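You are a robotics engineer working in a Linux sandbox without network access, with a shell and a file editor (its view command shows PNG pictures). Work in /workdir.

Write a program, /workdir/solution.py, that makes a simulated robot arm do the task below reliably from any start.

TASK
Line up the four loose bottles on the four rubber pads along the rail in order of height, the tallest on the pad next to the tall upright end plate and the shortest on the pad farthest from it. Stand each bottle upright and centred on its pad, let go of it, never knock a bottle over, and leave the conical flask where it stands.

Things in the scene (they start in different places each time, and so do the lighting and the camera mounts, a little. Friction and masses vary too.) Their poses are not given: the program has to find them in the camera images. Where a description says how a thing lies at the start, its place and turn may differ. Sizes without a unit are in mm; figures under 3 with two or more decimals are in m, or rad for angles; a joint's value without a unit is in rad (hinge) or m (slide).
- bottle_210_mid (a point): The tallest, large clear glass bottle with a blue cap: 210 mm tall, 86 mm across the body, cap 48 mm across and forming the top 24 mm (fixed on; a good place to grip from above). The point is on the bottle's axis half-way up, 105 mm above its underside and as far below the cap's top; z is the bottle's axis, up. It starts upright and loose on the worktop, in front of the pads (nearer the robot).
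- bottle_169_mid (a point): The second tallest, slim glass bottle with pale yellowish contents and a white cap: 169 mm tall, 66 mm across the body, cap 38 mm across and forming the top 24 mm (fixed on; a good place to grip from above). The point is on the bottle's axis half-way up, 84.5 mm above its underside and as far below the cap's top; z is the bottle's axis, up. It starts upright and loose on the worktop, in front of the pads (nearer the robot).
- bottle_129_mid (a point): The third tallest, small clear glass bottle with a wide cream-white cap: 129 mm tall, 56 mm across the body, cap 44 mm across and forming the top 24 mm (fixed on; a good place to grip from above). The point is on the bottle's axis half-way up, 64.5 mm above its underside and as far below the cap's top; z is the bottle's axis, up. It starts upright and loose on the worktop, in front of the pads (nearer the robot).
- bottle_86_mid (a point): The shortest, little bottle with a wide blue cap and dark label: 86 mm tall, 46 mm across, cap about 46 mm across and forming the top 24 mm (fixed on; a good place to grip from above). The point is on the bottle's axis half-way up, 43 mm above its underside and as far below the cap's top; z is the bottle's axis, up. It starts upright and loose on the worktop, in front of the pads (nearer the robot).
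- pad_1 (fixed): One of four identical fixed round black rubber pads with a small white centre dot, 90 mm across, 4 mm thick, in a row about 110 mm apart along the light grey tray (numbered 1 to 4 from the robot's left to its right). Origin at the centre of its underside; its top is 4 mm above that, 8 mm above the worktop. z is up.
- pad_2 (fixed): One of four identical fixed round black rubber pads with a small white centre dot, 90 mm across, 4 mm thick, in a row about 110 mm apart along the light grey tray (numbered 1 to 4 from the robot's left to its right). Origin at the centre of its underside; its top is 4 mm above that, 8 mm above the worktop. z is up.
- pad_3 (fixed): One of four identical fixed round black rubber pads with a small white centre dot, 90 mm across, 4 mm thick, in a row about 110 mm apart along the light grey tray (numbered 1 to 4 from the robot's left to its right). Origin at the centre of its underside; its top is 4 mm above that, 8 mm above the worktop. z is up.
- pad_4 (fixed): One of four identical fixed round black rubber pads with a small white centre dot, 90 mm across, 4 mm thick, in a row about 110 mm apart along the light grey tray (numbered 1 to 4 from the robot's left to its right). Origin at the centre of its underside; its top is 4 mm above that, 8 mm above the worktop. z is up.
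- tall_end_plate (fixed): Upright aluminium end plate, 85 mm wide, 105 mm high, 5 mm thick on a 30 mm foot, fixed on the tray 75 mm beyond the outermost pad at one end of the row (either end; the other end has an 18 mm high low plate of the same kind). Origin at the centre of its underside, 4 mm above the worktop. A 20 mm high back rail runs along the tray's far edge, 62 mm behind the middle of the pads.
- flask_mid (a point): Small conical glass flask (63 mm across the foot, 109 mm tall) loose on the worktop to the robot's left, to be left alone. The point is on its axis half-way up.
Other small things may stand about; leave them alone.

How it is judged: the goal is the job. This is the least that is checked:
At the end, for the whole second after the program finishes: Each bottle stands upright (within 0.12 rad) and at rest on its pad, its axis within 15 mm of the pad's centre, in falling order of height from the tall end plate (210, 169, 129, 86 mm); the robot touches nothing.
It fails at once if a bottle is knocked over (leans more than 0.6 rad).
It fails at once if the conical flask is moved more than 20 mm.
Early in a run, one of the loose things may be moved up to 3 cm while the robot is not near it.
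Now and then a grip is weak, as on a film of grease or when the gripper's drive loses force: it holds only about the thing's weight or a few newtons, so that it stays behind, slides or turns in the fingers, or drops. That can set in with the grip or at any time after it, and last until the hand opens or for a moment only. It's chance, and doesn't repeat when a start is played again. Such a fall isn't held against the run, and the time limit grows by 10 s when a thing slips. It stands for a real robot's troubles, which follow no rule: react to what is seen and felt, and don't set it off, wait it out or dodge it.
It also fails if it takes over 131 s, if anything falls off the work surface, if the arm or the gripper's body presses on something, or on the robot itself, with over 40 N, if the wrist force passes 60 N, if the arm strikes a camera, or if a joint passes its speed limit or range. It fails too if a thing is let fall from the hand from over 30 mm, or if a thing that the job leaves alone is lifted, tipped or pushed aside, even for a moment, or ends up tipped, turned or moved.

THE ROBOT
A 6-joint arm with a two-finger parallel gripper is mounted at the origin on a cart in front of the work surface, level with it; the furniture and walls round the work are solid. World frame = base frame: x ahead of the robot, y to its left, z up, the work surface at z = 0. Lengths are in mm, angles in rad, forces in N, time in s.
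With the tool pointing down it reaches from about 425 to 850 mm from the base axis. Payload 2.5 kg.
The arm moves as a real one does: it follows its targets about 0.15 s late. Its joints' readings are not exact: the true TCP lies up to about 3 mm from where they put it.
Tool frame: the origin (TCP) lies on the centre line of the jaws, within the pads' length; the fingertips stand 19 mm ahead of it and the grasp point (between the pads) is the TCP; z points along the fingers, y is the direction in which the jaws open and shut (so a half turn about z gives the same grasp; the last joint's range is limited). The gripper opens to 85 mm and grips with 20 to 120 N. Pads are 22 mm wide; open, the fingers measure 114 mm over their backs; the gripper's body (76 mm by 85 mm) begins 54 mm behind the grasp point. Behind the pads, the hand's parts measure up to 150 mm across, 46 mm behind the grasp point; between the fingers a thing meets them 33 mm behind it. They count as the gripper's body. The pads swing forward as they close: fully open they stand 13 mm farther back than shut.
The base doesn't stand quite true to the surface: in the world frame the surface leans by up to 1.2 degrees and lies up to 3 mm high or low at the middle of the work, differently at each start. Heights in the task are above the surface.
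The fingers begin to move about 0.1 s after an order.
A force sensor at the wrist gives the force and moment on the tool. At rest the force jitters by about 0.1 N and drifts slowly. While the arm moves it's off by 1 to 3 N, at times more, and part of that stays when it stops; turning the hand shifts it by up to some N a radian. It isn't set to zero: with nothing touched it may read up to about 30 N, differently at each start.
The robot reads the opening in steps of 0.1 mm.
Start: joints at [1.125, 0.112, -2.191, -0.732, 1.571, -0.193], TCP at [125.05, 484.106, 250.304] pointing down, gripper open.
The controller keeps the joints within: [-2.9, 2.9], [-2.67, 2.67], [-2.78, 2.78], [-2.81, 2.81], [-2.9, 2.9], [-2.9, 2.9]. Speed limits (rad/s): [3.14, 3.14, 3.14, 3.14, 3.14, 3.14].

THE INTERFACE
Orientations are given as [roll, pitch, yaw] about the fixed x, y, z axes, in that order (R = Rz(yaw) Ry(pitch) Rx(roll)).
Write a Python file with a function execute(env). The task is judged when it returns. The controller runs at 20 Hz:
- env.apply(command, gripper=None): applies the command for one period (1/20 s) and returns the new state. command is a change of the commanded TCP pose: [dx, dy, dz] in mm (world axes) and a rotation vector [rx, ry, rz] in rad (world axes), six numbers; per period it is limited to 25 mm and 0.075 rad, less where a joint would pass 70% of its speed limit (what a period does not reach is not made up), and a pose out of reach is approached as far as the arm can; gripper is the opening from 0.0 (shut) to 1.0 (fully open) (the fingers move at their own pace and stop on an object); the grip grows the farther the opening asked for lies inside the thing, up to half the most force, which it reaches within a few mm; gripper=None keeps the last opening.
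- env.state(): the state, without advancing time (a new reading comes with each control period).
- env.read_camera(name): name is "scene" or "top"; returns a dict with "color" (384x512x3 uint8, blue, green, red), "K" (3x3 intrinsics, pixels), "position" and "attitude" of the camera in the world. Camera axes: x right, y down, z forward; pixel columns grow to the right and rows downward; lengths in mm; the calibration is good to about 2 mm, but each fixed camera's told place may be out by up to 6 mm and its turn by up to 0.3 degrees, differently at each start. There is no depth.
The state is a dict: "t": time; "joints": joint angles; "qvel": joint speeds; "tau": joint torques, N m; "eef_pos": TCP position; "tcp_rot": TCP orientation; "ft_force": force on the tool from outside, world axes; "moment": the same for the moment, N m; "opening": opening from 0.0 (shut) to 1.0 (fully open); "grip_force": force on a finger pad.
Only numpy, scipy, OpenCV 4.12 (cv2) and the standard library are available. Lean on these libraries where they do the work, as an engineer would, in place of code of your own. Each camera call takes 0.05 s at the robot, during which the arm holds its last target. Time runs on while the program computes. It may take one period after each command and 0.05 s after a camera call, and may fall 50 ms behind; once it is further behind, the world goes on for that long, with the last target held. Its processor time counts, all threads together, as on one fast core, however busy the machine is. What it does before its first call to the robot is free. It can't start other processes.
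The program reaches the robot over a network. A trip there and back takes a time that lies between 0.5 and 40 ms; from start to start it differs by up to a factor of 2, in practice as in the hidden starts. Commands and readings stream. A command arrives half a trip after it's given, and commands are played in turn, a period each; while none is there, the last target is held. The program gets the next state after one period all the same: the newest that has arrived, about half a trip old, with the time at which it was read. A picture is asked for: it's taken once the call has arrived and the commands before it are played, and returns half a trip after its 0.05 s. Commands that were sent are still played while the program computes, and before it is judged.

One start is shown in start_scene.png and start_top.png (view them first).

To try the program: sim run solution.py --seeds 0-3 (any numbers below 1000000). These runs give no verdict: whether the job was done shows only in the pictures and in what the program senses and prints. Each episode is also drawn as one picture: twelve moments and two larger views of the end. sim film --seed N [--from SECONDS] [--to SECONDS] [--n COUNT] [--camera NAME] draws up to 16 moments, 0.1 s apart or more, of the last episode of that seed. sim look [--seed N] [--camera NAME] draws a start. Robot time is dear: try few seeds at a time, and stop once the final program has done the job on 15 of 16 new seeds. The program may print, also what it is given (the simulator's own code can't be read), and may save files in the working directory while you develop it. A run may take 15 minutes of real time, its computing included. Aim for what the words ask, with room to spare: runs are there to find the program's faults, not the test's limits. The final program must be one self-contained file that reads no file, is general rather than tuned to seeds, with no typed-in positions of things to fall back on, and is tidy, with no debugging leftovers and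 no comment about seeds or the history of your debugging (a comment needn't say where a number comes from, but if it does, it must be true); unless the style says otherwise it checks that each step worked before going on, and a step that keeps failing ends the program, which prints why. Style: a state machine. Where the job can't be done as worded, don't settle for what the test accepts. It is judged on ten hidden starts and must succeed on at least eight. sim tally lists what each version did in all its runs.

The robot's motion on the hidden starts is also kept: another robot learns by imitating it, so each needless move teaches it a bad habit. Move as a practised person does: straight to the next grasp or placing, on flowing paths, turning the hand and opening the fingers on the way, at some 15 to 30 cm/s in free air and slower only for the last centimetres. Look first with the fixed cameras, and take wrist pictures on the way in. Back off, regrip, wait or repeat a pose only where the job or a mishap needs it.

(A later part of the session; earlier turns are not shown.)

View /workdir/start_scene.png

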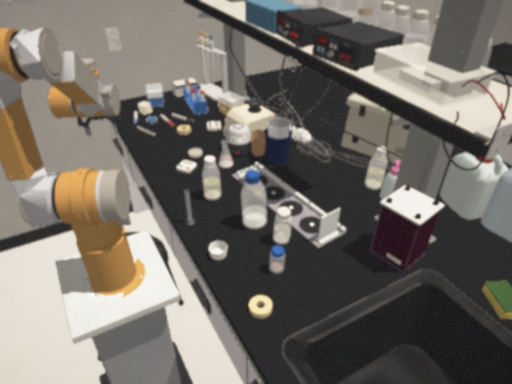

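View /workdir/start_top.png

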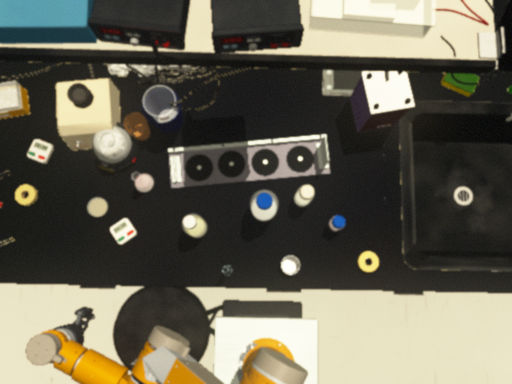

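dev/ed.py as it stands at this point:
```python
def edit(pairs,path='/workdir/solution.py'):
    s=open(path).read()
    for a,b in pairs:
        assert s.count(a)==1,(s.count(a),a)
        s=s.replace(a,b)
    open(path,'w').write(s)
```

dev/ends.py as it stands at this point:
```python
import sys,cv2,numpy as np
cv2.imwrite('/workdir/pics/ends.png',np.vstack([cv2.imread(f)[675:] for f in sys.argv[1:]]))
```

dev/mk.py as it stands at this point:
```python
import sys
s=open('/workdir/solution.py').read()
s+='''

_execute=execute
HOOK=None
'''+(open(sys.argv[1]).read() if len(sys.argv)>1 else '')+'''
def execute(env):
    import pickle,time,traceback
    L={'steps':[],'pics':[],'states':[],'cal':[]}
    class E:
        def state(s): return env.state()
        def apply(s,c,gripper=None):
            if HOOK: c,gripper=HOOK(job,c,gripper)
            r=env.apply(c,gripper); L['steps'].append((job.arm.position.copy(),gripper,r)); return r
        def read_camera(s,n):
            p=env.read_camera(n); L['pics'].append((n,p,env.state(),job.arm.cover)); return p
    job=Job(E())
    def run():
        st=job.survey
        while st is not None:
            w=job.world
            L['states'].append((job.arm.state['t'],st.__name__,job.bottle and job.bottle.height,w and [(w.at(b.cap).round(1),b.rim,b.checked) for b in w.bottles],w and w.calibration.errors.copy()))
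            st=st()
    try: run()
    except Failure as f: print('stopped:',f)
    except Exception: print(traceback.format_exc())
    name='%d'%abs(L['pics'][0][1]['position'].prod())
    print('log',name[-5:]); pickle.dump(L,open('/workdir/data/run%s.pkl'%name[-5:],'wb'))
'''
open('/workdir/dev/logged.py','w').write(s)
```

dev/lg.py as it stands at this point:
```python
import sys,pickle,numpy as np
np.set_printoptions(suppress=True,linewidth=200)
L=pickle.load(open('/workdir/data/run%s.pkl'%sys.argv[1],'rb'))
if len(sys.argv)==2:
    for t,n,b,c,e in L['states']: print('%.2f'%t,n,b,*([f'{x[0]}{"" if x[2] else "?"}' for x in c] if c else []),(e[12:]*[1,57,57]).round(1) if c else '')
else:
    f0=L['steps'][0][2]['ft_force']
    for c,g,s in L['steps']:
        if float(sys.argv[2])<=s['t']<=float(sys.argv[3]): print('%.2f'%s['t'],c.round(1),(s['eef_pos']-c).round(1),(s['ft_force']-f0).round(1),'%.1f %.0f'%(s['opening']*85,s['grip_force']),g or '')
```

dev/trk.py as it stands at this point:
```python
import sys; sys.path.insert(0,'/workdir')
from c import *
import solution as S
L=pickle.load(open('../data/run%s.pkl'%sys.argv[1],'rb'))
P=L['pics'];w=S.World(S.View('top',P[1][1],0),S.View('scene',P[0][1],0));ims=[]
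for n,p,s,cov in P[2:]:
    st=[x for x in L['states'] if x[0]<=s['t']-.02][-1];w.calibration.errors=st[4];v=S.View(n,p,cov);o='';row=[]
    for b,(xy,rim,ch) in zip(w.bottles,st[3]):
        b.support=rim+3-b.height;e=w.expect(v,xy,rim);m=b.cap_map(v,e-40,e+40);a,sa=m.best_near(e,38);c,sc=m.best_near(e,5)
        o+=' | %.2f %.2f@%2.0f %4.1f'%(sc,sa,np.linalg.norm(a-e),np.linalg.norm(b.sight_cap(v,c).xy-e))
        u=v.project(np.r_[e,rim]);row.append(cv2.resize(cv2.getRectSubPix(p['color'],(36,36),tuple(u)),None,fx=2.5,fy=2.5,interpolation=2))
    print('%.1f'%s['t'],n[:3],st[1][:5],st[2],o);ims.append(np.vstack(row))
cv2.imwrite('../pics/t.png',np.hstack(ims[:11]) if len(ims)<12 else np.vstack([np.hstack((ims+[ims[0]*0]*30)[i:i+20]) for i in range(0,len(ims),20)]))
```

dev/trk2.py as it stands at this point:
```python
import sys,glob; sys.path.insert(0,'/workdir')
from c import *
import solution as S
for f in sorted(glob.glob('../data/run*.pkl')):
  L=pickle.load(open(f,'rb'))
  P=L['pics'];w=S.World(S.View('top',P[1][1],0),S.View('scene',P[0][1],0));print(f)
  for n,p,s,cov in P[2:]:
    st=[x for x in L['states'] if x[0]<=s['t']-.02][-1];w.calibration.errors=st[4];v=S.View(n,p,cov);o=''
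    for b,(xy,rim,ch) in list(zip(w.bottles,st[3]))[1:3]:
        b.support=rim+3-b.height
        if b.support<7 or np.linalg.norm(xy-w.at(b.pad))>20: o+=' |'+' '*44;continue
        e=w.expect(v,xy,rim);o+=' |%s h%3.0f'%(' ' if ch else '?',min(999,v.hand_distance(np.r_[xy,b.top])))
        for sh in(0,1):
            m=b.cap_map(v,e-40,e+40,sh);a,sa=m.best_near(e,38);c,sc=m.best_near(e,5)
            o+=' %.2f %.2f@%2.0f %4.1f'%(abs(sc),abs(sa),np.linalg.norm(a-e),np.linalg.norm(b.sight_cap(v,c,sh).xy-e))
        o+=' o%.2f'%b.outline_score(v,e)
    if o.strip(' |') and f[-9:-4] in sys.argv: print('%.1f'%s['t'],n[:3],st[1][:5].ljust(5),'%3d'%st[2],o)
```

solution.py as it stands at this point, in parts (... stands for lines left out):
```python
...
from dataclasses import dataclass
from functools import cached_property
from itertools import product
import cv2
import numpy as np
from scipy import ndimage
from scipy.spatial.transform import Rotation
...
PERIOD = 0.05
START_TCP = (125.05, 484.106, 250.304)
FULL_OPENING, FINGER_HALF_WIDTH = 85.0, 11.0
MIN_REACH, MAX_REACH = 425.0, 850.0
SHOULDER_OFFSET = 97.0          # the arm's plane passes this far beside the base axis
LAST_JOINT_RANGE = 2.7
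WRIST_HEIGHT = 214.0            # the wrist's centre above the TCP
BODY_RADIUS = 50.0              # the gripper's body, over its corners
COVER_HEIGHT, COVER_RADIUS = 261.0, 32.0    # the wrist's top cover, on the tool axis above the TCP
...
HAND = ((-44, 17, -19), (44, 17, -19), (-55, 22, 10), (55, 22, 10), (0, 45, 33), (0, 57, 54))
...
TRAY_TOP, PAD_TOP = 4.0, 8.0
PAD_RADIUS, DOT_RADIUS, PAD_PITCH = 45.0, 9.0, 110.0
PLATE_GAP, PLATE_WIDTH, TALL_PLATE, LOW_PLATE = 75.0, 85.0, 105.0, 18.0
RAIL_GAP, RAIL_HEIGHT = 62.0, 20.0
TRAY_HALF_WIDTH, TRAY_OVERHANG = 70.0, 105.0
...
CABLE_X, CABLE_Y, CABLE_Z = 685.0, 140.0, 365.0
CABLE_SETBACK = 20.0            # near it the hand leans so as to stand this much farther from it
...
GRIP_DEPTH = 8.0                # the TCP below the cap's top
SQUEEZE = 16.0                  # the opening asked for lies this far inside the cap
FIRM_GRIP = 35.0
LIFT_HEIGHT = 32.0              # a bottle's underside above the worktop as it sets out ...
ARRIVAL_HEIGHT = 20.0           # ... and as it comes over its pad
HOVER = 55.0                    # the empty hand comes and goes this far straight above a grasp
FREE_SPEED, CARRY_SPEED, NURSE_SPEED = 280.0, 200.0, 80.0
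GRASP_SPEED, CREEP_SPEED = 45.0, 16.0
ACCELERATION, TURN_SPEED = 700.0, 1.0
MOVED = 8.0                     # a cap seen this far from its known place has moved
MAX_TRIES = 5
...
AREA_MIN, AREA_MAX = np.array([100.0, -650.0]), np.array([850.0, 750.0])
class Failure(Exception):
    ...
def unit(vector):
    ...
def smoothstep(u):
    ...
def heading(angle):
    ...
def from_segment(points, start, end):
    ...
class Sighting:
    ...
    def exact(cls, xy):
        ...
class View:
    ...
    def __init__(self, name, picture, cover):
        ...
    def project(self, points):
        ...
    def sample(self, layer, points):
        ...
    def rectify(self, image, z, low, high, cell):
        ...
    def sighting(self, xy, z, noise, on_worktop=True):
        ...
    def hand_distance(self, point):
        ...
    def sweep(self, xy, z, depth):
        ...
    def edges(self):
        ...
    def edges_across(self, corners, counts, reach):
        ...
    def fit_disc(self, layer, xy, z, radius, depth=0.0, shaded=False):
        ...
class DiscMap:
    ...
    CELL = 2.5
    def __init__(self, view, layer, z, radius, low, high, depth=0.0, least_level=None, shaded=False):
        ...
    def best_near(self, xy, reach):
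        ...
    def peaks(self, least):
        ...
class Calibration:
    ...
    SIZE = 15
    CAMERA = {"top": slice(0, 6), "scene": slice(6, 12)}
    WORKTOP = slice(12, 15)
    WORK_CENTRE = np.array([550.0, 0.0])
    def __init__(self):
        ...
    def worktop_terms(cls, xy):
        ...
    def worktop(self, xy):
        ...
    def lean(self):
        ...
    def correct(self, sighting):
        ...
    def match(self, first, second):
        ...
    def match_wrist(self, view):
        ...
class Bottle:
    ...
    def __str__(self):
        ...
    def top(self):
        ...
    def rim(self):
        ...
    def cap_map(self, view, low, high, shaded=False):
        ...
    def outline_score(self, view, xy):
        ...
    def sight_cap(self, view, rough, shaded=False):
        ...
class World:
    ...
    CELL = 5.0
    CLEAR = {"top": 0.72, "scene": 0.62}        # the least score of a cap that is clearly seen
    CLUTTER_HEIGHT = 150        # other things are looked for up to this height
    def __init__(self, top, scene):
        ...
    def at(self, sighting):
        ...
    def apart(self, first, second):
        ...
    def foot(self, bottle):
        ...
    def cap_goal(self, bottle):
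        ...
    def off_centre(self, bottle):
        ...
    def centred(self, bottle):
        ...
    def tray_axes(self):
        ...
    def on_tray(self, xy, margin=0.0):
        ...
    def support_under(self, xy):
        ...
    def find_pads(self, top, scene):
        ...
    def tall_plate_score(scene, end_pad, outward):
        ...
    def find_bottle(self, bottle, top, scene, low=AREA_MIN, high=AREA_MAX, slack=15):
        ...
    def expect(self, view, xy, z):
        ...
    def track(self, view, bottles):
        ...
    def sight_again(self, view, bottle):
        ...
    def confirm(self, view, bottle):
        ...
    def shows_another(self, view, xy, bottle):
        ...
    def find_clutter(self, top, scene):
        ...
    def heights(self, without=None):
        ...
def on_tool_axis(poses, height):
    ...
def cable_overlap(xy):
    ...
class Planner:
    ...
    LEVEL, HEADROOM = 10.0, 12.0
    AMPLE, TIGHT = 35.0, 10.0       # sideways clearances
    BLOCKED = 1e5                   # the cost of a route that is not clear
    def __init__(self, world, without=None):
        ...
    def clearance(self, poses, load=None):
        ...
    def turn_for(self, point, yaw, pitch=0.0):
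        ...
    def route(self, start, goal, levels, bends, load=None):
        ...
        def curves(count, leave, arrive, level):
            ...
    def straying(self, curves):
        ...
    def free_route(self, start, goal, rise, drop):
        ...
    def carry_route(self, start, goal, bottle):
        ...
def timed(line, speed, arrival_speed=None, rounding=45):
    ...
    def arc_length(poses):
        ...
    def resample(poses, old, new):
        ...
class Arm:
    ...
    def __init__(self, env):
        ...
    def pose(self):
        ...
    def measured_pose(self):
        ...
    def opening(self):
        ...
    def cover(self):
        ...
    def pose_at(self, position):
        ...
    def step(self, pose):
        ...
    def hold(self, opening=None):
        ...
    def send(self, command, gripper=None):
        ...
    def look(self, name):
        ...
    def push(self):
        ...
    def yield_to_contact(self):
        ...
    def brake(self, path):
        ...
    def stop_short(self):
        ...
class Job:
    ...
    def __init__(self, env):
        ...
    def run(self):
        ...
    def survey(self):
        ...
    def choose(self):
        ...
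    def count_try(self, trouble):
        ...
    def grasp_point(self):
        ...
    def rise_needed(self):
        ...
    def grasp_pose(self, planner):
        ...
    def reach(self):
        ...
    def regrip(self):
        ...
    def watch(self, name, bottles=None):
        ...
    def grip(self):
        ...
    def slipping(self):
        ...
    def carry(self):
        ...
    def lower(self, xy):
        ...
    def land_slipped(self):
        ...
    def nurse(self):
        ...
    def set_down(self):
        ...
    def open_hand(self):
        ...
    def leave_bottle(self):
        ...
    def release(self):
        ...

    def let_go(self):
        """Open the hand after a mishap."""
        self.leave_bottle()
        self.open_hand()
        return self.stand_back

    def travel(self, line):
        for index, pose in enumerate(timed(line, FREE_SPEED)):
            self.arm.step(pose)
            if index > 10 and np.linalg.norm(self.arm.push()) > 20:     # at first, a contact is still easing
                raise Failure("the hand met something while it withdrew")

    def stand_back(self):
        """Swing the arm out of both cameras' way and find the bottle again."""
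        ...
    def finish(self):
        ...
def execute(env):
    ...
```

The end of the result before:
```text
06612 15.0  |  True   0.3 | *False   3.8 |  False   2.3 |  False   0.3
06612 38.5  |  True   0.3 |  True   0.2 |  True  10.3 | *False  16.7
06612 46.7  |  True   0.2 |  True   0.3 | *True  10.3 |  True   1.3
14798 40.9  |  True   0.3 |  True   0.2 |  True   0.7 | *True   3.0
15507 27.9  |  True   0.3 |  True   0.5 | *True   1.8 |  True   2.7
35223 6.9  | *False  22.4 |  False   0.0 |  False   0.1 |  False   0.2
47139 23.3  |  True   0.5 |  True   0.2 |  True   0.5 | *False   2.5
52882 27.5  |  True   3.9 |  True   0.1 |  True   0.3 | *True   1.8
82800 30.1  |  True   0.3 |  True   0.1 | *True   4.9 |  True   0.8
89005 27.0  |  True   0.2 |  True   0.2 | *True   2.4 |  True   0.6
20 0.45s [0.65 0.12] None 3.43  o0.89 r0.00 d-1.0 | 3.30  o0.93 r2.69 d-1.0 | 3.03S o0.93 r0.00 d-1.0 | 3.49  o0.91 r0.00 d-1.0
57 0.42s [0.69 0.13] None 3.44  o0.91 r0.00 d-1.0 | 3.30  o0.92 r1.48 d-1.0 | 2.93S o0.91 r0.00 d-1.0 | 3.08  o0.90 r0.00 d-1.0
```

```bash
cd /workdir && awk 'length>108{print FNR": "$0}' solution.py; sed -n 98,225p solution.py; sed -n 385,500p solution.py
```

```text
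156:         slopes = np.dstack([cv2.Sobel(image, cv2.CV_32F, *order, scale=1 / 8) for order in ((1, 0), (0, 1))])
615:         barred = (np.abs(base - yaws) > LAST_JOINT_RANGE) | (wrist < min(MIN_REACH, np.hypot(*point[:2])) - 1)
1095:             if index > 10 and np.linalg.norm(self.arm.push()) > 20:     # at first, a contact is still easing
    def exact(cls, xy):
        """A point known from the robot's own readings."""
        return cls(xy, np.zeros((2, Calibration.SIZE)), 0.5)


class View:
    """One picture, with its camera's told pose and the place of the wrist's cover at the time."""

    def __init__(self, name, picture, cover):
        self.name = name
        self.cover = cover
        self.position = np.asarray(picture["position"], float)
        self.projection = picture["K"] @ Rotation.from_euler("xyz", picture["attitude"]).as_matrix().T
        blue, green, red = cv2.split(picture["color"].astype(np.float32))
        self.layers = {"white": (blue + green + red) / 3, "cover": blue,
                       "blue": 600 * np.clip(np.minimum(green - red, blue - green), 0, None) / (blue + 60),
                       "any": np.maximum(np.maximum(blue, green), red)}

    def project(self, points):
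        pixels = (np.asarray(points) - self.position) @ self.projection.T
        return pixels[..., :2] / pixels[..., 2:]

    def sample(self, layer, points):
        pixels = self.project(points).astype(np.float32)
        return cv2.remap(self.layers[layer], pixels, None, cv2.INTER_CUBIC,
                         borderMode=cv2.BORDER_REPLICATE)

    def rectify(self, image, z, low, high, cell):
        """The image laid on the plane at height z; rows run along x and columns along y."""
        rows, columns = np.round((high - low) / cell).astype(int) + 1
        plane = np.column_stack([[0, cell, 0], [cell, 0, 0], np.r_[low, z] - self.position])
        return cv2.warpPerspective(image, self.projection @ plane, (columns, rows),
                                   flags=cv2.INTER_LINEAR | cv2.WARP_INVERSE_MAP)

    def sighting(self, xy, z, noise, on_worktop=True):
        ray = np.r_[xy, z] - self.position
        slide = ray[:2] / ray[2]
        onto_plane = np.column_stack([np.eye(2), -slide])
        jacobian = np.zeros((2, Calibration.SIZE))
        jacobian[:, Calibration.CAMERA[self.name]] = onto_plane @ np.hstack(
            [np.eye(3), np.cross(np.eye(3), ray).T])
        if on_worktop:
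            jacobian[:, Calibration.WORKTOP] = np.outer(slide, Calibration.worktop_terms(xy))
        return Sighting(np.array(xy, float), jacobian, noise)

    def hand_distance(self, point):
        """How near the hand's axis comes to the line of sight to a point."""
        axis = self.cover - np.outer(np.linspace(0, COVER_HEIGHT, 10), [0, 0, 1])
        return np.linalg.norm(from_segment(axis, self.position, point), axis=1).min()

    def sweep(self, xy, z, depth):
        """How far a point at xy seems to shift on the plane at height z when it sinks by depth."""
        return (self.position[:2] - xy) * depth / (self.position[2] - z + depth)

    @cached_property
    def edges(self):
        """At each pixel, the direction in which the picture gets brighter, short where it is flat."""
        image = self.layers["any"]
        slopes = np.dstack([cv2.Sobel(image, cv2.CV_32F, *order, scale=1 / 8) for order in ((1, 0), (0, 1))])
        return slopes / (np.linalg.norm(slopes, axis=2, keepdims=True) + 4)

    def edges_across(self, corners, counts, reach):
        """The edges across a line through pixels, for each shift of it by up to reach pixels.

        counts gives the number of samples on each of its legs.
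        """
        shifts = np.array(list(product(np.arange(-reach, reach + 0.1, 0.5), repeat=2)))
        legs = list(zip(corners[:-1], corners[1:], counts))
        points = np.vstack([np.linspace(start, end, 2 * count + 1)[1::2] for start, end, count in legs])
        normals = np.repeat([unit(end - start)[::-1] * [-1, 1] for start, end, _ in legs], counts, axis=0)
        edges = cv2.remap(self.edges, (points + shifts[:, None]).astype(np.float32), None, cv2.INTER_LINEAR)
        return (edges * normals).sum(axis=2)

    def fit_disc(self, layer, xy, z, radius, depth=0.0, shaded=False):
        """Refine a bright disc's centre on its rim. Returns it and the share of the rim that fits."""
        spokes = heading(np.linspace(0, 2 * np.pi, 40, endpoint=False))
        sweep = self.sweep(xy, z, depth)
        hubs = np.outer(spokes @ sweep > 0, sweep)
        offsets = np.linspace(-6, 6, 25)
        design = np.column_stack([spokes, np.ones(len(spokes))])
        for _ in range(2):
            flat = xy + hubs[:, None] + spokes[:, None] * (radius + offsets)[None, :, None]
            profile = self.sample(layer, np.dstack([flat, np.full(flat.shape[:2], z)]))
            fall = -ndimage.gaussian_filter1d(profile, 2.0, axis=1, order=1, mode="nearest")
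            fall = np.abs(fall) if shaded else fall
            edge = offsets[fall.argmax(axis=1)]
            strength = np.clip(fall.max(axis=1) / 2.0, 0.01, 1.0) * (np.abs(edge) < 5.5) + 1e-3
            weight = strength
            for _ in range(5):
                normal = design.T @ (design * weight[:, None]) + np.diag([0.1, 0.1, 8.0])
                step = np.linalg.solve(normal, design.T @ (weight * edge))
                weight = strength / (1 + ((edge - design @ step) / 1.2) ** 2)
            xy = xy + step[:2]
        return xy, weight.mean()


class DiscMap:
    """How well a bright disc of a given radius and height fits each place in a region (up to 1).

    With a depth, the disc is the top of a cylinder whose side is bright as well. A shaded disc may
    be darker than some of what lies round it.
    """
    CELL = 2.5

    def __init__(self, view, layer, z, radius, low, high, depth=0.0, least_level=None, shaded=False):
        cells = radius / self.CELL
        sweep = view.sweep((low + high) / 2, z, depth) / self.CELL
        size = int(cells + np.abs(sweep).max()) + 3
        self.low = low - size * self.CELL
        image = view.rectify(view.layers[layer], z, self.low, high + size * self.CELL, self.CELL)
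        slopes = [cv2.Sobel(image, cv2.CV_32F, *order, scale=1 / 8) for order in ((0, 1), (1, 0))]
        steepness = cv2.magnitude(*slopes) + 5
        grid = np.moveaxis(np.mgrid[-size:size + 1, -size:size + 1], 0, -1)
        outward = from_segment(grid, np.zeros(2), sweep)
        distance = np.linalg.norm(outward, axis=-1) + 1e-6
        rim = np.exp(-0.5 * ((distance - cells) / 0.6) ** 2)
        rim /= rim.sum()
        axes = [(slope / steepness, outward[..., axis] / distance) for axis, slope in enumerate(slopes)]
        if shaded:
            score = np.sqrt(np.abs(sum(cv2.filter2D(edge_1 * edge_2, -1, rim * normal_1 * normal_2)
                                       for (edge_1, normal_1), (edge_2, normal_2) in product(axes, axes))))
        else:
            score = -sum(cv2.filter2D(edge, -1, rim * normal) for edge, normal in axes)
        if least_level is not None:
            score *= cv2.GaussianBlur(image, (0, 0), cells / 3) > least_level
        self.score = np.pad(score[size:-size, size:-size], size)

    def best_near(self, xy, reach):
        return abs((xy - first) @ back) < TRAY_HALF_WIDTH + margin and beyond < TRAY_OVERHANG + margin

    def support_under(self, xy):
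        if any(np.linalg.norm(xy - self.at(pad)) < PAD_RADIUS for pad in self.pads):
            return PAD_TOP
        return TRAY_TOP if self.on_tray(xy) else 0.0

    def find_pads(self, top, scene):
        """The four dark discs with a bright dot, in order from the tall end plate."""
        dots = DiscMap(top, "white", PAD_TOP, DOT_RADIUS, AREA_MIN, AREA_MAX)
        rims = DiscMap(top, "white", PAD_TOP, PAD_RADIUS, AREA_MIN, AREA_MAX)
        rims.score *= -1
        found = sorted(dots.peaks(0.5), key=lambda dot: -rims.best_near(dot[0], 5)[1])[:4]
        centres = np.array(sorted((top.fit_disc("white", xy, PAD_TOP, DOT_RADIUS)[0]
                                   for xy, _ in found), key=lambda xy: xy[1]))
        if len(centres) < 4 or np.any(np.linalg.norm(
                np.diff(centres, axis=0) - PAD_PITCH * unit(centres[3] - centres[0]), axis=1) > 30):
            raise Failure("no row of four pads is to be seen")
        pads = [top.sighting(xy, PAD_TOP, 0.7) for xy in centres]
        for pad in pads:
            dots = DiscMap(scene, "white", PAD_TOP, DOT_RADIUS, pad.xy - 25, pad.xy + 25)
            rough, score = dots.best_near(pad.xy, 22)
            if score > 0.65:
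                xy, _ = scene.fit_disc("white", rough, PAD_TOP, DOT_RADIUS)
                self.calibration.match(pad, scene.sighting(xy, PAD_TOP, 1.5))
        along = unit(centres[3] - centres[0])
        right = self.tall_plate_score(scene, centres[0], -along)
        left = self.tall_plate_score(scene, centres[3], along)
        if abs(right - left) < 0.05:
            raise Failure("it is not clear at which end the tall plate stands")
        return pads if right > left else pads[::-1]

    @staticmethod
    def tall_plate_score(scene, end_pad, outward):
        """How well the outline of a tall plate beyond this end pad follows edges in the picture."""
        across = np.array([outward[1], -outward[0]]) * PLATE_WIDTH / 2
        middle, high = end_pad + PLATE_GAP * outward, TRAY_TOP + TALL_PLATE
        corners = np.array([[*(middle - across), 45], [*(middle - across), high],
                            [*(middle + across), high], [*(middle + across), 45]])
        return (scene.edges_across(scene.project(corners), [12] * 3, 4) ** 2).mean(axis=1).max()

    def find_bottle(self, bottle, top, scene, low=AREA_MIN, high=AREA_MAX, slack=15):
        """Search a region for a bottle, and note where it is.

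        It takes a cap that both cameras, give or take slack, show at the right height, or, if the
        cap is shaded or hidden from one of them, a cap and the bottle's whole outline from above.
        """
        taken = [self.at(other.cap) for other in self.bottles if other is not bottle and other.cap]
        searches = [(top, scene, False), (scene, top, False)]
        if bottle.colour == "white":
            searches.append((top, scene, True))
        matches = []
        for view, second, shaded in searches:
            for xy, score in bottle.cap_map(view, low, high, shaded).peaks(0.65 if shaded else 0.6):
                place = self.at(view.sighting(xy, bottle.rim, 1))
                if (np.linalg.norm(place) < MIN_REACH - 50 or self.shows_another(view, xy, bottle)
                        or any(np.linalg.norm(place - other) < 40 for other in taken)):
                    continue
                expected = self.expect(second, place, bottle.rim)
                caps = bottle.cap_map(second, expected - slack, expected + slack, shaded)
                found = {view: (xy, score), second: caps.best_near(expected, slack)}
                outline = bottle.outline_score(top, found[top][0])
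                both = score + found[second][1]
                if (both > 1.1 and not shaded) or (outline > 0.72 and found[top][1] > 0.65):
                    matches.append((both + 2 * outline - 0.2 * shaded, found, shaded))
        if not matches:
            return False
        _, found, shaded = max(matches, key=lambda match: match[0])
        above, oblique = (bottle.sight_cap(view, found[view][0], shaded) for view in (top, scene))
        clear_above, clear_oblique = (found[view][1] > self.CLEAR[view.name] for view in (top, scene))
        if clear_above and clear_oblique and not shaded:
            self.calibration.match(above, oblique)
        bottle.overhead = above if clear_above or not clear_oblique else None
        bottle.cap, bottle.checked = bottle.overhead or oblique, True
        return True

    def expect(self, view, xy, z):
        """Where a camera would place the point that truly lies at xy."""
        return 2 * xy - self.at(view.sighting(xy, z, 1))

    def track(self, view, bottles):
        """Look for each bottle round its last known place; a hidden one keeps that place."""
        for bottle in bottles:
            seen = self.sight_again(view, bottle)
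            if seen is None and bottle.placed and not bottle.checked:
                seen = self.confirm(view, bottle)
            if seen is None:
                continue
            if view.name == "top":
                bottle.overhead = seen
            elif bottle.overhead:
                if self.apart(seen, bottle.overhead) < MOVED * (1.5 if bottle.placed else 1):
                    seen = bottle.overhead
            bottle.cap, bottle.checked = seen, True

    def sight_again(self, view, bottle):
        known = self.at(bottle.cap)
        # A white cap is easily mistaken when it is in the hand's shadow or partly hidden.
        doubtful = bottle.colour == "white"
        if doubtful and view.hand_distance(np.r_[known, bottle.top]) < 85:
            return None
        expected = self.expect(view, known, bottle.rim)
        caps = bottle.cap_map(view, expected - 40, expected + 40)
        xy, score = caps.best_near(expected, 38)
        near_xy, near_score = caps.best_near(expected, 5)
        if score < near_score + 0.12:
            xy, score = near_xy, near_score
        if score < self.CLEAR[view.name]:
            return None
        seen = bottle.sight_cap(view, xy)
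        if self.apart(seen, bottle.cap) > MOVED and (
                doubtful and score < 0.72 or self.shows_another(view, seen.xy, bottle)):
            return None
        return seen

    def confirm(self, view, bottle):
```

```bash
cd /workdir/dev && python3 - <<'E'
from ed import edit
edit([
('''        image = self.layers["any"]
        slopes = np.dstack([cv2.Sobel(image, cv2.CV_32F, *order, scale=1 / 8) for order in ((1, 0), (0, 1))])
''','''        slopes = np.dstack([cv2.Sobel(self.layers["any"], cv2.CV_32F, *order, scale=1 / 8)
                            for order in ((1, 0), (0, 1))])
'''),
('''        barred = (np.abs(base - yaws) > LAST_JOINT_RANGE) | (wrist < min(MIN_REACH, np.hypot(*point[:2])) - 1)
''','''        barred = np.abs(base - yaws) > LAST_JOINT_RANGE
        barred |= wrist < min(MIN_REACH, np.hypot(*point[:2])) - 1
'''),
('''    def travel(self, line):
''','''    def travel(self, line):
        """Withdraw the empty hand. Forces count only once the last contact has had time to ease."""
'''),
('     # at first, a contact is still easing',''),
('''    def sight_again(self, view, bottle):
''','''    def sight_again(self, view, bottle):
        """A clear sighting of a cap at or near its known place, or None."""
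'''),
('''        """The edges across a line through pixels, for each shift of it by up to reach pixels.

        counts gives the number of samples on each of its legs.''','''        """Samples of the edges across a polyline in the picture, for each shift of up to reach pixels.

        counts gives the number of samples on each of its legs.'''),
])
E
cd /workdir && sim run solution.py --seeds 110-111 | tee /tmp/o;  sim run solution.py --seeds 300-301 | tee -a /tmp/o; python3 dev/ends.py $(grep -o '/workdir/pics/film[^ ]*png' /tmp/o)
```

View /workdir/pics/ends.png

```text
seed 110: ran (27.22 s, 0.48 s of it while the program computed)
  peaks (forces smoothed over 0.04 s; joint_speed as a share of its limit): {'wrist_N': 19.32, 'joint_speed': 0.25}
  printed:
    done; the bottles are seen 2.9, 2.3, 1.9, 2.7 mm off their pads' centres
seed 111: ran (30.07 s, 0.51 s of it while the program computed)
  peaks (forces smoothed over 0.04 s; joint_speed as a share of its limit): {'wrist_N': 19.03, 'joint_speed': 0.33}
  printed:
    done; the bottles are seen 3.0, 4.3, 2.2, 4.3 mm off their pads' centres
seed 110 drawn, picture: /workdir/pics/film_98_110.png
seed 111 drawn, picture: /workdir/pics/film_98_111.png
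2 run
seed 300: ran (32.05 s, 0.48 s of it while the program computed)
  peaks (forces smoothed over 0.04 s; joint_speed as a share of its limit): {'wrist_N': 19.7, 'joint_speed': 0.3}
  printed:
    the 210 mm bottle has moved 24 mm
    the 210 mm bottle: the grasp is planned again (t = 3.0 s)
    done; the bottles are seen 3.0, 1.7, 2.8, 6.3 mm off their pads' centres
seed 301: ran (35.72 s, 0.47 s of it while the program computed)
  peaks (forces smoothed over 0.04 s; joint_speed as a share of its limit): {'wrist_N': 19.58, 'joint_speed': 0.33}
  printed:
    the 210 mm bottle: it stands 15 mm off its pad's centre (t = 15.9 s)
    done; the bottles are seen 2.5, 4.1, 1.7, 4.9 mm off their pads' centres
seed 300 drawn, picture: /workdir/pics/film_100_300.png
seed 301 drawn, picture: /workdir/pics/film_100_301.png
2 run
```

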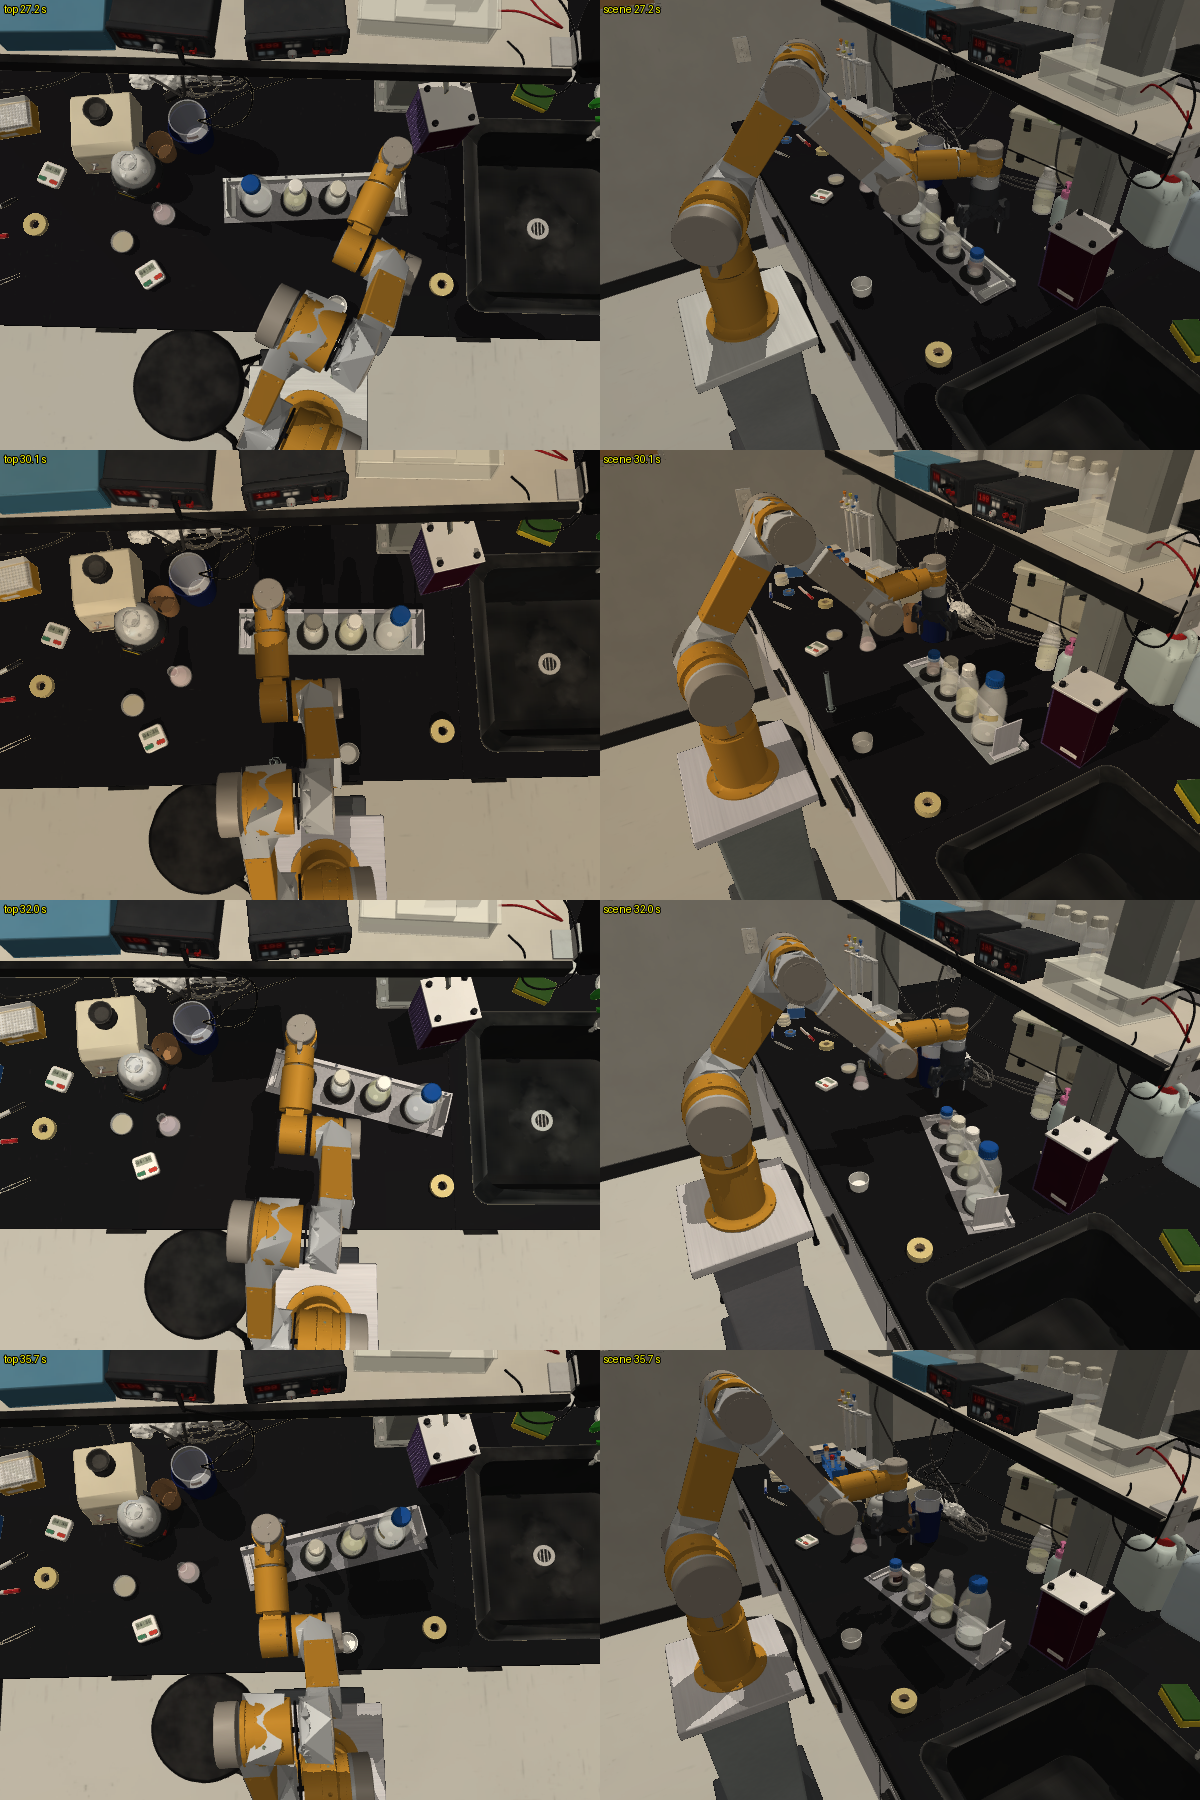

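```bash
cd /workdir && sim run solution.py --seeds 302-305 | tee /tmp/o; python3 dev/ends.py $(grep -o '/workdir/pics/film[^ ]*png' /tmp/o)
```

View /workdir/pics/ends.png

```text
seed 302: ran (29.97 s, 0.6 s of it while the program computed)
  peaks (forces smoothed over 0.04 s; joint_speed as a share of its limit): {'wrist_N': 13.23, 'joint_speed': 0.35}
  printed:
    done; the bottles are seen 1.5, 1.8, 3.2, 1.4 mm off their pads' centres
seed 303: ran (28.62 s, 0.49 s of it while the program computed)
  peaks (forces smoothed over 0.04 s; joint_speed as a share of its limit): {'wrist_N': 15.73, 'joint_speed': 0.35}
  printed:
    done; the bottles are seen 4.8, 1.7, 0.6, 4.3 mm off their pads' centres
seed 304: ran (31.33 s, 0.49 s of it while the program computed)
  peaks (forces smoothed over 0.04 s; joint_speed as a share of its limit): {'wrist_N': 15.28, 'joint_speed': 0.29}
  printed:
    done; the bottles are seen 1.8, 1.9, 3.6, 1.9 mm off their pads' centres
seed 305: ran (30.04 s, 0.52 s of it while the program computed)
  peaks (forces smoothed over 0.04 s; joint_speed as a share of its limit): {'wrist_N': 19.7, 'joint_speed': 0.44}
  printed:
    done; the bottles are seen 2.1, 3.6, 3.1, 2.2 mm off their pads' centres
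seed 302 drawn, picture: /workdir/pics/film_104_302.png
seed 303 drawn, picture: /workdir/pics/film_104_303.png
seed 304 drawn, picture: /workdir/pics/film_104_304.png
seed 305 drawn, picture: /workdir/pics/film_104_305.png
4 run
```

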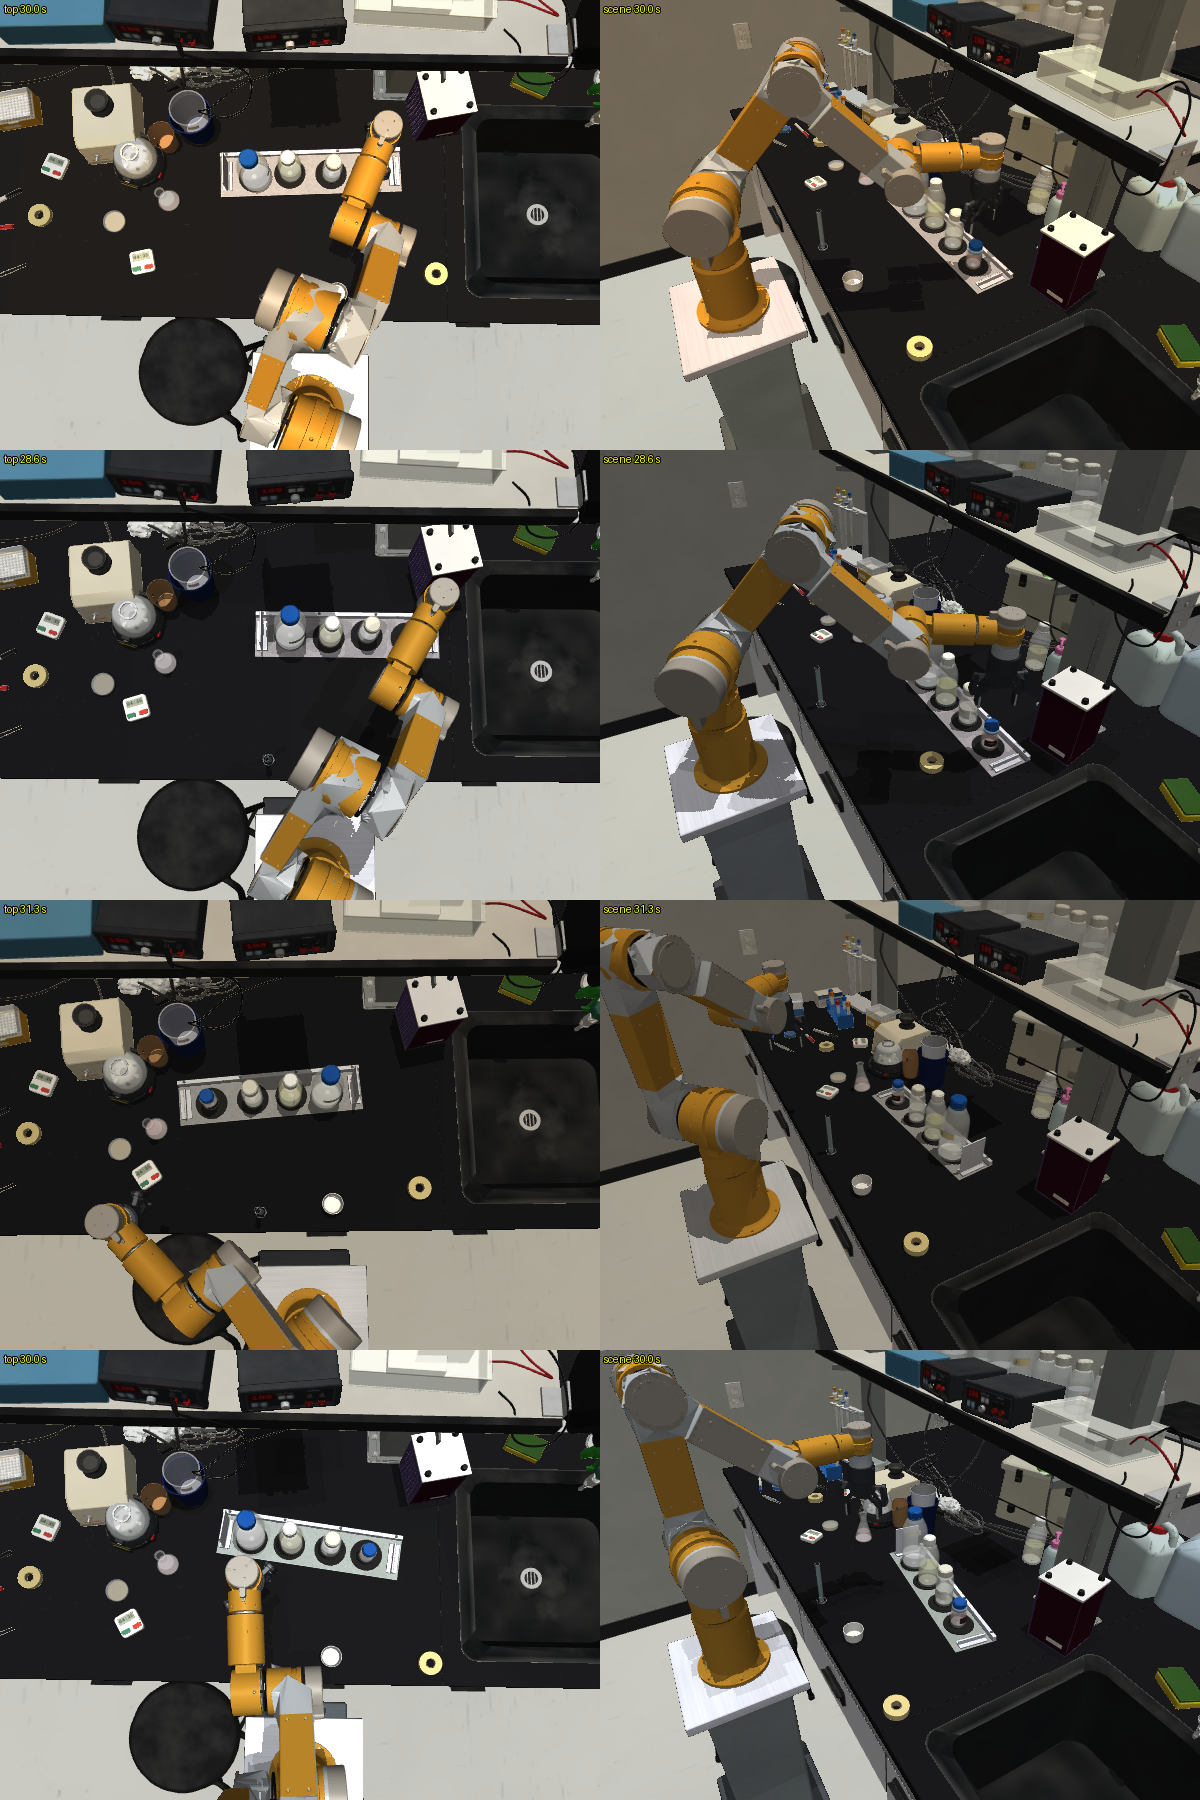

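```bash
cd /workdir && python3 dev/mk.py && sim run dev/logged.py --seeds 304-305 | tee /tmp/o; cd dev; for i in $(awk '/ log /{print $2}' /tmp/o); do python3 lg.py $i | tail -7; python3 trk.py $i | tail -8; cp ../pics/t.png ../pics/t_$i.png;python3 trk2.py $i | grep -v data | tail -8; done; python3 -c "
import cv2,sys,numpy as np
cv2.imwrite('../pics/t.png',np.hstack([cv2.imread('../pics/t_%s.png'%i)[360:,:540] for i in sys.argv[1:]]))" $(awk '/ log /{print $2}' /tmp/o)
```

View /workdir/pics/t.png

```text
seed 304: ran (31.17 s, 0.48 s of it while the program computed)
  peaks (forces smoothed over 0.04 s; joint_speed as a share of its limit): {'wrist_N': 21.58, 'joint_speed': 0.29}
  printed:
    done; the bottles are seen 2.1, 1.7, 5.0, 2.4 mm off their pads' centres
    log 47595
seed 305: ran (34.43 s, 0.48 s of it while the program computed)
  peaks (forces smoothed over 0.04 s; joint_speed as a share of its limit): {'wrist_N': 18.0, 'joint_speed': 0.36}
  printed:
    the 129 mm bottle: it slipped (t = 17.8 s)
    the 129 mm bottle: it slipped (t = 20.1 s)
    done; the bottles are seen 1.4, 3.8, 3.3, 1.7 mm off their pads' centres
    log 29346
seed 304 drawn, picture: /workdir/pics/film_106_304.png
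seed 305 drawn, picture: /workdir/pics/film_106_305.png
2 run
27.04 choose 86 [630.9 -61.4] [625.2  40.4] [614.8 145. ] [604. 269.]? [-0.5 -0.2  0.2]
27.04 finish 86 [630.9 -61.4] [625.2  40.4] [614.8 145. ] [604. 269.]? [-0.5 -0.2  0.2]
27.87 choose 86 [630.9 -61.4] [625.2  40.4] [614.8 145. ] [604. 269.]? [-0.5 -0.2  0.2]
27.87 finish 86 [630.9 -61.4] [625.2  40.4] [614.8 145. ] [604. 269.]? [-0.5 -0.2  0.2]
27.87 stand_back 86 [630.9 -61.4] [625.2  40.4] [614.8 145. ] [604. 269.]? [-0.5 -0.2  0.2]
29.87 choose 86 [631.  -61.4] [625.1  40.5] [614.4 145. ] [604.5 268.9] [-0.5 -0.1  0.3]
29.87 finish 86 [631.  -61.4] [625.1  40.5] [614.4 145. ] [604.5 268.9] [-0.5 -0.1  0.3]
20.7 sce reach 86  | 0.75 0.75@ 0  1.8 | 0.73 0.73@ 6  5.7 | -0.00 -0.00@53  5.6 | 0.74 0.74@ 2  2.3
22.4 top grip 86  | 0.83 0.83@ 0  0.2 | 0.85 0.85@ 0  0.1 | 0.76 0.77@ 8  6.1 | -0.00 -0.00@53  7.1
22.7 sce grip 86  | 0.00 0.06@21  3.0 | 0.43 0.43@ 9  9.3 | 0.78 0.78@ 5  4.6 | 0.59 0.59@ 6  3.3
26.9 sce relea 86  | 0.74 0.74@ 0  0.6 | 0.80 0.80@ 0  1.5 | 0.78 0.78@ 4  1.8 | -0.00 0.00@53  7.5
26.9 top relea 86  | 0.84 0.84@ 0  0.4 | 0.85 0.85@ 0  0.1 | 0.77 0.77@ 0  0.1 | -0.00 -0.00@53  6.6
27.9 sce finis 86  | 0.74 0.74@ 0  1.3 | 0.80 0.80@ 0  1.3 | 0.78 0.78@ 0  1.5 | 0.58 0.58@ 4  4.6
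29.8 sce stand 86  | 0.74 0.74@ 0  1.2 | 0.80 0.80@ 0  1.9 | 0.78 0.78@ 4  1.7 | 0.68 0.68@ 6  5.3
29.9 top stand 86  | 0.84 0.84@ 0  0.3 | 0.85 0.85@ 0  0.0 | 0.78 0.78@ 0  0.2 | 0.83 0.83@ 0  0.7
20.7 sce reach  86  |  h 79 0.73 0.73@ 6  5.7 0.74 0.74@ 6  5.7 o0.43 |? h 24 0.00 0.00@53  5.6 0.00 0.00@53  3.9 o0.36
22.4 top grip   86  |  h234 0.85 0.85@ 0  0.1 0.85 0.85@ 0  0.1 o0.85 |? h321 0.76 0.77@ 8  6.1 0.80 0.81@ 8  6.1 o0.88
22.7 sce grip   86  |  h 27 0.43 0.43@ 9  9.3 0.53 0.54@11  9.8 o0.21 |? h 78 0.78 0.78@ 5  4.6 0.78 0.78@ 5  4.6 o0.40
26.9 sce relea  86  |  h228 0.80 0.80@ 0  1.5 0.81 0.81@ 0  1.5 o0.57 |  h123 0.78 0.78@ 4  1.8 0.78 0.78@ 4  1.8 o0.71
26.9 top relea  86  |  h228 0.85 0.85@ 0  0.1 0.85 0.85@ 0  0.1 o0.85 |  h123 0.77 0.77@ 0  0.1 0.81 0.81@ 0  0.1 o0.89
27.9 sce finis  86  |  h228 0.80 0.80@ 0  1.3 0.81 0.81@ 0  1.3 o0.57 |  h124 0.78 0.78@ 0  1.5 0.78 0.78@ 0  1.5 o0.71
29.8 sce stand  86  |  h502 0.80 0.80@ 0  1.9 0.81 0.81@ 0  1.9 o0.57 |  h437 0.78 0.78@ 4  1.7 0.78 0.78@ 0  1.7 o0.71
29.9 top stand  86  |  h436 0.85 0.85@ 0  0.0 0.86 0.86@ 0  0.0 o0.85 |  h370 0.78 0.78@ 0  0.2 0.81 0.81@ 0  0.2 o0.89
30.39 choose 86 [645.4 155.8] [632.3  46. ] [619.1 -66. ] [ 604.  -168.7]? [0.7 0.1 0.8]
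30.39 finish 86 [645.4 155.8] [632.3  46. ] [619.1 -66. ] [ 604.  -168.7]? [0.7 0.1 0.8]
31.22 choose 86 [645.4 155.8] [632.3  46. ] [619.1 -66. ] [ 604.  -168.7]? [0.7 0.1 0.8]
31.22 finish 86 [645.4 155.8] [632.3  46. ] [619.1 -66. ] [ 604.  -168.7]? [0.7 0.1 0.8]
31.22 stand_back 86 [645.4 155.8] [632.3  46. ] [619.1 -66. ] [ 604.  -168.7]? [0.7 0.1 0.8]
33.12 choose 86 [645.7 155.5] [632.3  46. ] [619.2 -66. ] [ 601.9 -168.1] [0.6 0.  0.8]
33.12 finish 86 [645.7 155.5] [632.3  46. ] [619.2 -66. ] [ 601.9 -168.1] [0.6 0.  0.8]
25.6 sce reach 86  | 0.66 0.66@ 4  4.6 | 0.00 0.00@53 13.0 | 0.51 0.56@10  2.8 | 0.68 0.68@ 2  4.5
27.2 top grip 86  | 0.85 0.85@ 0  0.3 | 0.61 0.61@ 2  0.2 | 0.55 0.61@21  0.7 | -0.00 0.00@53  7.3
27.5 sce grip 86  | 0.68 0.68@ 4  4.6 | 0.79 0.79@ 0  0.8 | 0.79 0.79@ 0  0.5 | 0.59 0.59@ 4  2.1
30.2 sce relea 86  | 0.65 0.65@ 0  3.7 | 0.00 0.28@29  6.8 | 0.75 0.75@ 4  3.3 | 0.00 -0.00@53  5.7
30.3 top relea 86  | 0.85 0.85@ 0  0.1 | 0.61 0.61@ 2  0.1 | 0.52 0.61@21  1.3 | -0.00 0.00@53  6.7
31.2 sce finis 86  | -0.00 0.00@53  7.1 | 0.79 0.79@ 0  1.0 | 0.00 0.35@34  5.7 | 0.56 0.60@16 10.4
33.0 sce stand 86  | 0.69 0.69@ 4  4.7 | 0.79 0.79@ 0  0.8 | 0.79 0.79@ 0  1.4 | 0.70 0.70@ 6  6.1
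33.1 top stand 86  | 0.86 0.86@ 0  0.4 | 0.61 0.61@ 2  0.3 | 0.52 0.61@21  1.1 | 0.89 0.89@ 2  2.2
25.6 sce reach  86  |  h 19 0.00 0.00@53 13.0 0.00 0.59@50  5.3 o0.51 |? h 42 0.51 0.56@10  2.8 0.62 0.62@ 6  3.8 o0.47
27.2 top grip   86  |  h149 0.61 0.61@ 2  0.2 0.67 0.67@ 2  0.1 o0.41 |? h126 0.55 0.61@21  0.7 0.67 0.70@24  1.8 o0.64
27.5 sce grip   86  |  h126 0.79 0.79@ 0  0.8 0.79 0.79@ 0  0.8 o0.49 |? h173 0.79 0.79@ 0  0.5 0.79 0.79@ 0  0.5 o0.52
30.2 sce relea  86  |  h 96 0.00 0.28@29  6.8 0.30 0.35@15 10.5 o0.27 |  h 49 0.75 0.75@ 4  3.3 0.76 0.76@ 4  3.3 o0.35
30.3 top relea  86  |  h214 0.61 0.61@ 2  0.1 0.67 0.67@ 2  0.1 o0.41 |  h108 0.52 0.61@21  1.3 0.68 0.70@23  0.2 o0.63
31.2 sce finis  86  |  h 95 0.79 0.79@ 0  1.0 0.79 0.79@ 0  1.0 o0.52 |  h 50 0.00 0.35@34  5.7 0.60 0.60@ 6  4.9 o0.44
33.0 sce stand  86  |  h200 0.79 0.79@ 0  0.8 0.79 0.79@ 0  0.8 o0.50 |  h280 0.79 0.79@ 0  1.4 0.79 0.79@ 0  1.4 o0.49
33.1 top stand  86  |  h122 0.61 0.61@ 2  0.3 0.67 0.67@ 2  0.2 o0.41 |  h183 0.52 0.61@21  1.1 0.68 0.70@23  0.6 o0.63
```

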